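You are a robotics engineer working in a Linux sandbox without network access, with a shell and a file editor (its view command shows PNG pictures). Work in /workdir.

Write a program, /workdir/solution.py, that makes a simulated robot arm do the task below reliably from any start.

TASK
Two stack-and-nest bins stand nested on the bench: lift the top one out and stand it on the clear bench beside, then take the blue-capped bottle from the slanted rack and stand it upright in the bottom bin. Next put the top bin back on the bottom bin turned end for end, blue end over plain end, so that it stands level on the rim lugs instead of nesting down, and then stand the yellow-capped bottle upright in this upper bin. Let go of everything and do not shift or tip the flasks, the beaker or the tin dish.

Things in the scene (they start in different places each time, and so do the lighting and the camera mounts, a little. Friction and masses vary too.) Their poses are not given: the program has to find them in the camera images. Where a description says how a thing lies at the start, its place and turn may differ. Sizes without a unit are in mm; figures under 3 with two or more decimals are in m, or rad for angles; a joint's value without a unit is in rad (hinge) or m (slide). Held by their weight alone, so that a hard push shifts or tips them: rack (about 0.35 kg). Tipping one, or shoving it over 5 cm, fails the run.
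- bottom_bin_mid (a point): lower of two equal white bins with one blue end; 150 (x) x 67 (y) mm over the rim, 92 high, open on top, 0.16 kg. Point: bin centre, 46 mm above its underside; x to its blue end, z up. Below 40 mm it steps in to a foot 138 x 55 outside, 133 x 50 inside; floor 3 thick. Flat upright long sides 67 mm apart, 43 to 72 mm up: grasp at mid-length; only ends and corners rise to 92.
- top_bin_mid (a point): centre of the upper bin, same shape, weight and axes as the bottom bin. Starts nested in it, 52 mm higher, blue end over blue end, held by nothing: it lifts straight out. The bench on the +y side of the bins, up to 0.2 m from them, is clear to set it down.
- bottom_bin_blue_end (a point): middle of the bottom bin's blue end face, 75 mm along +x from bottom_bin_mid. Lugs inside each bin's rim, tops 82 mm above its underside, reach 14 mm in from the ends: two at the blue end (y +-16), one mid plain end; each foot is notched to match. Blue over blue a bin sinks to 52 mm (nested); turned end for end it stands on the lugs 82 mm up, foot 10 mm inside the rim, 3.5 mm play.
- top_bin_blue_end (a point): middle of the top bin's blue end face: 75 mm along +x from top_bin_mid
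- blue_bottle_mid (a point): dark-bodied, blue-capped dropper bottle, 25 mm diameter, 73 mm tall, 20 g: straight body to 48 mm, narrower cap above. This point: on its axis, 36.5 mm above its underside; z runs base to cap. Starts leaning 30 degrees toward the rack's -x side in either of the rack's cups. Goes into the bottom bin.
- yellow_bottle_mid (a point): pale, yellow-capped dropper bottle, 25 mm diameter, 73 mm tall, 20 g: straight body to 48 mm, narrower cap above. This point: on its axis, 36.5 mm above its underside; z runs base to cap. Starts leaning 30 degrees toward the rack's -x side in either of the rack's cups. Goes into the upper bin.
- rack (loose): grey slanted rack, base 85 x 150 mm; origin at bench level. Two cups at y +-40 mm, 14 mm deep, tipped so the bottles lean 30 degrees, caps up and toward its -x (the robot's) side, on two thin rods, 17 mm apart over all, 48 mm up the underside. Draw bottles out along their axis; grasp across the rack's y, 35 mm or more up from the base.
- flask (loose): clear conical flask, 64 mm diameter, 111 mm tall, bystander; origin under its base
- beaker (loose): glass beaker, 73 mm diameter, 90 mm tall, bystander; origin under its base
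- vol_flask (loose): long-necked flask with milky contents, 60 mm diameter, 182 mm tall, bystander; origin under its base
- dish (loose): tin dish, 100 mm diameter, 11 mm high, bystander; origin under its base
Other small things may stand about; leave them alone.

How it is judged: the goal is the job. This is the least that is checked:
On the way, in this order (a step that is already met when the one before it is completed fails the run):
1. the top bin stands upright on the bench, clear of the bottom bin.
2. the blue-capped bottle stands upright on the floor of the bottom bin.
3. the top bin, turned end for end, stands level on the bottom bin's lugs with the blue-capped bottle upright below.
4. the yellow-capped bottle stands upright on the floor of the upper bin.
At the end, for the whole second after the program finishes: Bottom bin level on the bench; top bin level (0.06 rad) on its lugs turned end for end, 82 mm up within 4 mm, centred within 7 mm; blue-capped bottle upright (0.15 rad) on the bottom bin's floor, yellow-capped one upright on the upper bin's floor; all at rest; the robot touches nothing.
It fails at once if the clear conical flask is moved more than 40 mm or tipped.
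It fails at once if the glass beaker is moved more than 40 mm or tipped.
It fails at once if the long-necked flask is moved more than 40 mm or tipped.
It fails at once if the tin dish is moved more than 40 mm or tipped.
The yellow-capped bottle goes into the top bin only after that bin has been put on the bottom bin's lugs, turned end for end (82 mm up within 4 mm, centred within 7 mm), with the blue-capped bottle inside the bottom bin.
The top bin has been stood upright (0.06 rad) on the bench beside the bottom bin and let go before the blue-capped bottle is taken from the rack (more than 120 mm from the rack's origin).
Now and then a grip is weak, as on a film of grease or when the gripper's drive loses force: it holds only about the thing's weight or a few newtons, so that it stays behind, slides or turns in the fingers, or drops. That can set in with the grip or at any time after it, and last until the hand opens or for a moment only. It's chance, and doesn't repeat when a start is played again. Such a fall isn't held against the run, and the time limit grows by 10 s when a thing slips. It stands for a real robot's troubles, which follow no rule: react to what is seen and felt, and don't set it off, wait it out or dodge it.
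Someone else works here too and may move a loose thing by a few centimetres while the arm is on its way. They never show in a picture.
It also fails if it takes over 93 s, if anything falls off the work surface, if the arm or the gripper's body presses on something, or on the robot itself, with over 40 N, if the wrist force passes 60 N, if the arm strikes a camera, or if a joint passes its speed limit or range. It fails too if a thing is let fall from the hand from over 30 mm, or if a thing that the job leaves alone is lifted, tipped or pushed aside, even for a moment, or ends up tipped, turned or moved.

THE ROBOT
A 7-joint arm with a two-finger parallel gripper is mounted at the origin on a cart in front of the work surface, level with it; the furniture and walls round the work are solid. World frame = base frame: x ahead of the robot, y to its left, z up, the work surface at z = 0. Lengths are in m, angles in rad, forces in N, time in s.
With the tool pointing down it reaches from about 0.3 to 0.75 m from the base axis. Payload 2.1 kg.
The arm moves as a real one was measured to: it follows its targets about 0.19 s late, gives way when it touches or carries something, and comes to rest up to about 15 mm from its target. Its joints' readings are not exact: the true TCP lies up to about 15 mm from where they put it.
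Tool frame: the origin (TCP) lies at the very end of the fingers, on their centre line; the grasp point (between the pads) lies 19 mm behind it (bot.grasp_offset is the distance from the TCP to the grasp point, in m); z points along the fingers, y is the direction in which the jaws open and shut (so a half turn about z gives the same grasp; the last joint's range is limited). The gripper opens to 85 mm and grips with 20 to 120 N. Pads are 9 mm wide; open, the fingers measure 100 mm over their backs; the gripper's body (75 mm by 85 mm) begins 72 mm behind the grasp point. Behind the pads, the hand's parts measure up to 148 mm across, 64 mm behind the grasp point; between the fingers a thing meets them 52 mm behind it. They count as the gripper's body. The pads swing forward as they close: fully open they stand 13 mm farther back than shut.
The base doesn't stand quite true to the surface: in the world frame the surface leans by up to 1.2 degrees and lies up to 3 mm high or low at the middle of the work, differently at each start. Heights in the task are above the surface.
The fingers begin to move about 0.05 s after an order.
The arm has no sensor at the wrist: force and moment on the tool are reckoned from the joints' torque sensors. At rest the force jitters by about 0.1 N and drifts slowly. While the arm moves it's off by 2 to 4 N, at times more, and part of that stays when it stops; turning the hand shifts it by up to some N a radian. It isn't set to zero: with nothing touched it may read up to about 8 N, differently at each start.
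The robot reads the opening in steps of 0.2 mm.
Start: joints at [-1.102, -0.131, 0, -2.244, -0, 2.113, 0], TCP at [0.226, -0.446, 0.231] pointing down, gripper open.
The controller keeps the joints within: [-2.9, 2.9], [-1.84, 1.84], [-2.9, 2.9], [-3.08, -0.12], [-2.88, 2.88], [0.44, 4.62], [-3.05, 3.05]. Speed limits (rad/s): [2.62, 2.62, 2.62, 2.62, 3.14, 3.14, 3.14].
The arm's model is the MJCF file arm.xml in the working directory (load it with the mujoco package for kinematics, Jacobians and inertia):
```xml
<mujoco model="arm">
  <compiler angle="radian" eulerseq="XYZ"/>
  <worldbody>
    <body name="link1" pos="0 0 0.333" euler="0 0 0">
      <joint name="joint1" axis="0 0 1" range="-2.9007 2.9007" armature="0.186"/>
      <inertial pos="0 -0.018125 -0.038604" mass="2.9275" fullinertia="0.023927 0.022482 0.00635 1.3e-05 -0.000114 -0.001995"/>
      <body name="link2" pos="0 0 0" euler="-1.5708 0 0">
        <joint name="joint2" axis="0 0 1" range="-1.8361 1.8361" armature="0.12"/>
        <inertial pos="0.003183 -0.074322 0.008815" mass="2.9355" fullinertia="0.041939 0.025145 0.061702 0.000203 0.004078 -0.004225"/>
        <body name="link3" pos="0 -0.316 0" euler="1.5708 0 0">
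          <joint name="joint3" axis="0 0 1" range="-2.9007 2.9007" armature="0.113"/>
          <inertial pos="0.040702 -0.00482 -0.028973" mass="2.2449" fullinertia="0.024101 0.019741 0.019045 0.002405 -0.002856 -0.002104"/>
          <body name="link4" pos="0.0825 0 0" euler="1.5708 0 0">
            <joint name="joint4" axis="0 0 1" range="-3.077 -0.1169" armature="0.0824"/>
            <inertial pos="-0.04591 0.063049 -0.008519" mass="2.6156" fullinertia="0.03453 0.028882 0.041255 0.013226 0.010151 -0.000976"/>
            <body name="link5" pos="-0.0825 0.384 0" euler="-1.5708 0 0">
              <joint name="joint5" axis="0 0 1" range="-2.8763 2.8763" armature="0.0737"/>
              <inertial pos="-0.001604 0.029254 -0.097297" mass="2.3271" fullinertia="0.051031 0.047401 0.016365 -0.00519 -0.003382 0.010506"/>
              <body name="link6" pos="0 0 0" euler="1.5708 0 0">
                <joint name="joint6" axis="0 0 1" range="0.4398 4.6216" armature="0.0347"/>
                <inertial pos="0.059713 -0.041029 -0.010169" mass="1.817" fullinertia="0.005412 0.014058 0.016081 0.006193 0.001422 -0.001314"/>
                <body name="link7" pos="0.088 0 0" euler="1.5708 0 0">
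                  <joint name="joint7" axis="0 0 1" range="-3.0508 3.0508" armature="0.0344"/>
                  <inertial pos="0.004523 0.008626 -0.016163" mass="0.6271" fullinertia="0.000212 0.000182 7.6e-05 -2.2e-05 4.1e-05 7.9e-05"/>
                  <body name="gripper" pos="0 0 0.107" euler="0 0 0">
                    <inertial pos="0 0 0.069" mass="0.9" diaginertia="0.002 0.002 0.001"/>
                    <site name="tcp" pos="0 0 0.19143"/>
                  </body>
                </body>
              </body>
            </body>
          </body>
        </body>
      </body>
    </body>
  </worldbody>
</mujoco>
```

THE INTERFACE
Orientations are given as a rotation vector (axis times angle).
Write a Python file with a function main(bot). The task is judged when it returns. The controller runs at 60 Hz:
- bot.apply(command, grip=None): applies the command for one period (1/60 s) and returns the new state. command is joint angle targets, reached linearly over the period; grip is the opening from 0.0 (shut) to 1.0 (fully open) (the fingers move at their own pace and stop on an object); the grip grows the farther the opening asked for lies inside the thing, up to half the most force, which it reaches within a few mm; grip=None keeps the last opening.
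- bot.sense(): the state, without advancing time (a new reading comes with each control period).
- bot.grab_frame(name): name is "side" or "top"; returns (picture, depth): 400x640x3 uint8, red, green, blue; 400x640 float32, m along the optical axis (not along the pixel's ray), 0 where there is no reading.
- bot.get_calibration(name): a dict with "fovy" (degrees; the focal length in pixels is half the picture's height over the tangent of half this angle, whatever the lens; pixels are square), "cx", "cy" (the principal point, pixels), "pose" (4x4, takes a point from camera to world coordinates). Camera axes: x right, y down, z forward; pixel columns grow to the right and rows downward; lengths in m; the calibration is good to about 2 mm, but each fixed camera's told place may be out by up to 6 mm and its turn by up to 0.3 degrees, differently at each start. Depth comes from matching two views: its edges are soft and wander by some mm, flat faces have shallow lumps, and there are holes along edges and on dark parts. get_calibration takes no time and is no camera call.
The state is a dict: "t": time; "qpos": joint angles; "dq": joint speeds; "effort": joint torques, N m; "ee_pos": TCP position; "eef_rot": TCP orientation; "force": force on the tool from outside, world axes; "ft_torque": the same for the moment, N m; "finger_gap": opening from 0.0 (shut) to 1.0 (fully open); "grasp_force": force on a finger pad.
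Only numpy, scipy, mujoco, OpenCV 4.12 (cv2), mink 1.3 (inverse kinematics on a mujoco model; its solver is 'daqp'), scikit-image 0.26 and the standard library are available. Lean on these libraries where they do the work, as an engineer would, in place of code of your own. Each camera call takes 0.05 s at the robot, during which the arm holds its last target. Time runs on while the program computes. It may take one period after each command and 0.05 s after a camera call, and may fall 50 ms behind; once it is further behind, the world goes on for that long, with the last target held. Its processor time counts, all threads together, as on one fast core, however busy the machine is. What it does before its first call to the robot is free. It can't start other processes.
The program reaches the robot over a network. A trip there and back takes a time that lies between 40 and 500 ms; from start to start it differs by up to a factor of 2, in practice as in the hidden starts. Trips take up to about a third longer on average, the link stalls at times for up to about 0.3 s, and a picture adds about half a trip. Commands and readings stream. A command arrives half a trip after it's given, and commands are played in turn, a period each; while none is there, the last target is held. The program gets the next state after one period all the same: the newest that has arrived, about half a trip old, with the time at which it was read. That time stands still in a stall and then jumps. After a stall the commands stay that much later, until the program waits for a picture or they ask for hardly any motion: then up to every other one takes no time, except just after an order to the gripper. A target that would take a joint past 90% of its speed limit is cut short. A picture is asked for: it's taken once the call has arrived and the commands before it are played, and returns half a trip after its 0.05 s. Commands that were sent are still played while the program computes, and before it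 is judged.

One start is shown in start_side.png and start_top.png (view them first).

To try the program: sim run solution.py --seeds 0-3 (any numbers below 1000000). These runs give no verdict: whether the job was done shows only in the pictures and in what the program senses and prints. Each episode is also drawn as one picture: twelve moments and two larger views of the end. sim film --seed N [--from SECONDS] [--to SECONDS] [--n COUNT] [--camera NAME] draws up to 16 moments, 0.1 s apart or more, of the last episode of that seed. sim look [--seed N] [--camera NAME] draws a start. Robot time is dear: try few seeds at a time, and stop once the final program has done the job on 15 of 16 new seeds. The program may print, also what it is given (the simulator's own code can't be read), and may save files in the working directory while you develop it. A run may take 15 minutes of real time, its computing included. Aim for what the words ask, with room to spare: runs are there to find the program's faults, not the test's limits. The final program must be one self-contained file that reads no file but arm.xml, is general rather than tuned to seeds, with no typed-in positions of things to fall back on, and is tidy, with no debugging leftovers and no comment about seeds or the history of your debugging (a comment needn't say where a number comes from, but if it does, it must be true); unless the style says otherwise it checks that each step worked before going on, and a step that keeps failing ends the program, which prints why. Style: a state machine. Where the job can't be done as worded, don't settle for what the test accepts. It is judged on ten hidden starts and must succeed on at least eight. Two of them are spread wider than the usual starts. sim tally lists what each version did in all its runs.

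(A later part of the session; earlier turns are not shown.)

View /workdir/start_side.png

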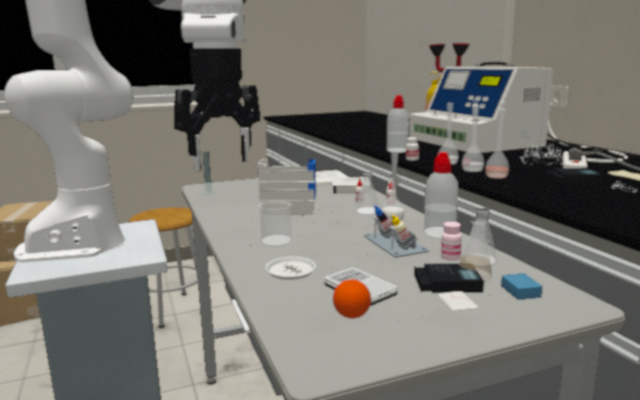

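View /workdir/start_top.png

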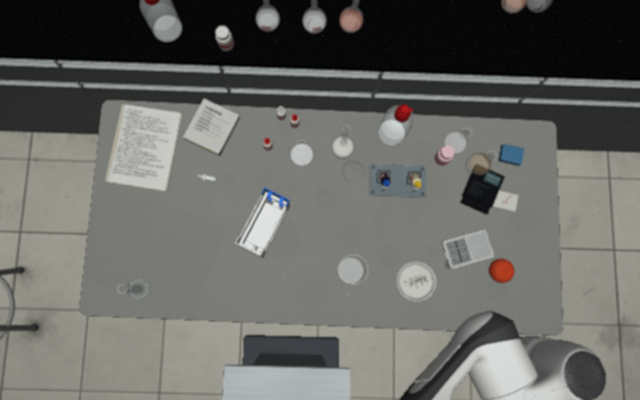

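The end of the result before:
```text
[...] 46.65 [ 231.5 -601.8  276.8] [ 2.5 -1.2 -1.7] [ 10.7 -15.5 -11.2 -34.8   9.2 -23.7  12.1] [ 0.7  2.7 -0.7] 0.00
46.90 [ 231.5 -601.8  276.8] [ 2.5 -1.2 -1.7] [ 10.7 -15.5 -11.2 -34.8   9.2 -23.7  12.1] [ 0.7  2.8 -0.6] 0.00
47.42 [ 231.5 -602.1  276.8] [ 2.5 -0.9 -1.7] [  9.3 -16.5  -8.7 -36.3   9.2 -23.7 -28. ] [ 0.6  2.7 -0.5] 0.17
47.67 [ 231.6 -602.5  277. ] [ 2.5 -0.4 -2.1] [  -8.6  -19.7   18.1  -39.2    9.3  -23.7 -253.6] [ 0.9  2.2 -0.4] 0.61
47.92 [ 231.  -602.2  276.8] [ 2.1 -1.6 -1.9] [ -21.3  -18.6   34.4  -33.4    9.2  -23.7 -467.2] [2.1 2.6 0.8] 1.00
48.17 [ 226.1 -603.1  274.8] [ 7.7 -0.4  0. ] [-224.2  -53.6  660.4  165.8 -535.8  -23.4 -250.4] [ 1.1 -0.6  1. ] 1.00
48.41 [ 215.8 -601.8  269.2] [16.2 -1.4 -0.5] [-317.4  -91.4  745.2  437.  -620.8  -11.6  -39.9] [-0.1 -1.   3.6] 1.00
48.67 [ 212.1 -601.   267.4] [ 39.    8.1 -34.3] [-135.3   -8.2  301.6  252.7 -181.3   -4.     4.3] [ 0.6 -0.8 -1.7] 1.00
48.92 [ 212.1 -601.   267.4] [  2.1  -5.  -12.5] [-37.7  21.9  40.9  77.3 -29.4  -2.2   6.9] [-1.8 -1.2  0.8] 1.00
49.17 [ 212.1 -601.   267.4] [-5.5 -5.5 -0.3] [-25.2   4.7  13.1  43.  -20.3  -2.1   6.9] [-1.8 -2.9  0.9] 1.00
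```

View /workdir/pics/side.png

View /workdir/pics/top.png

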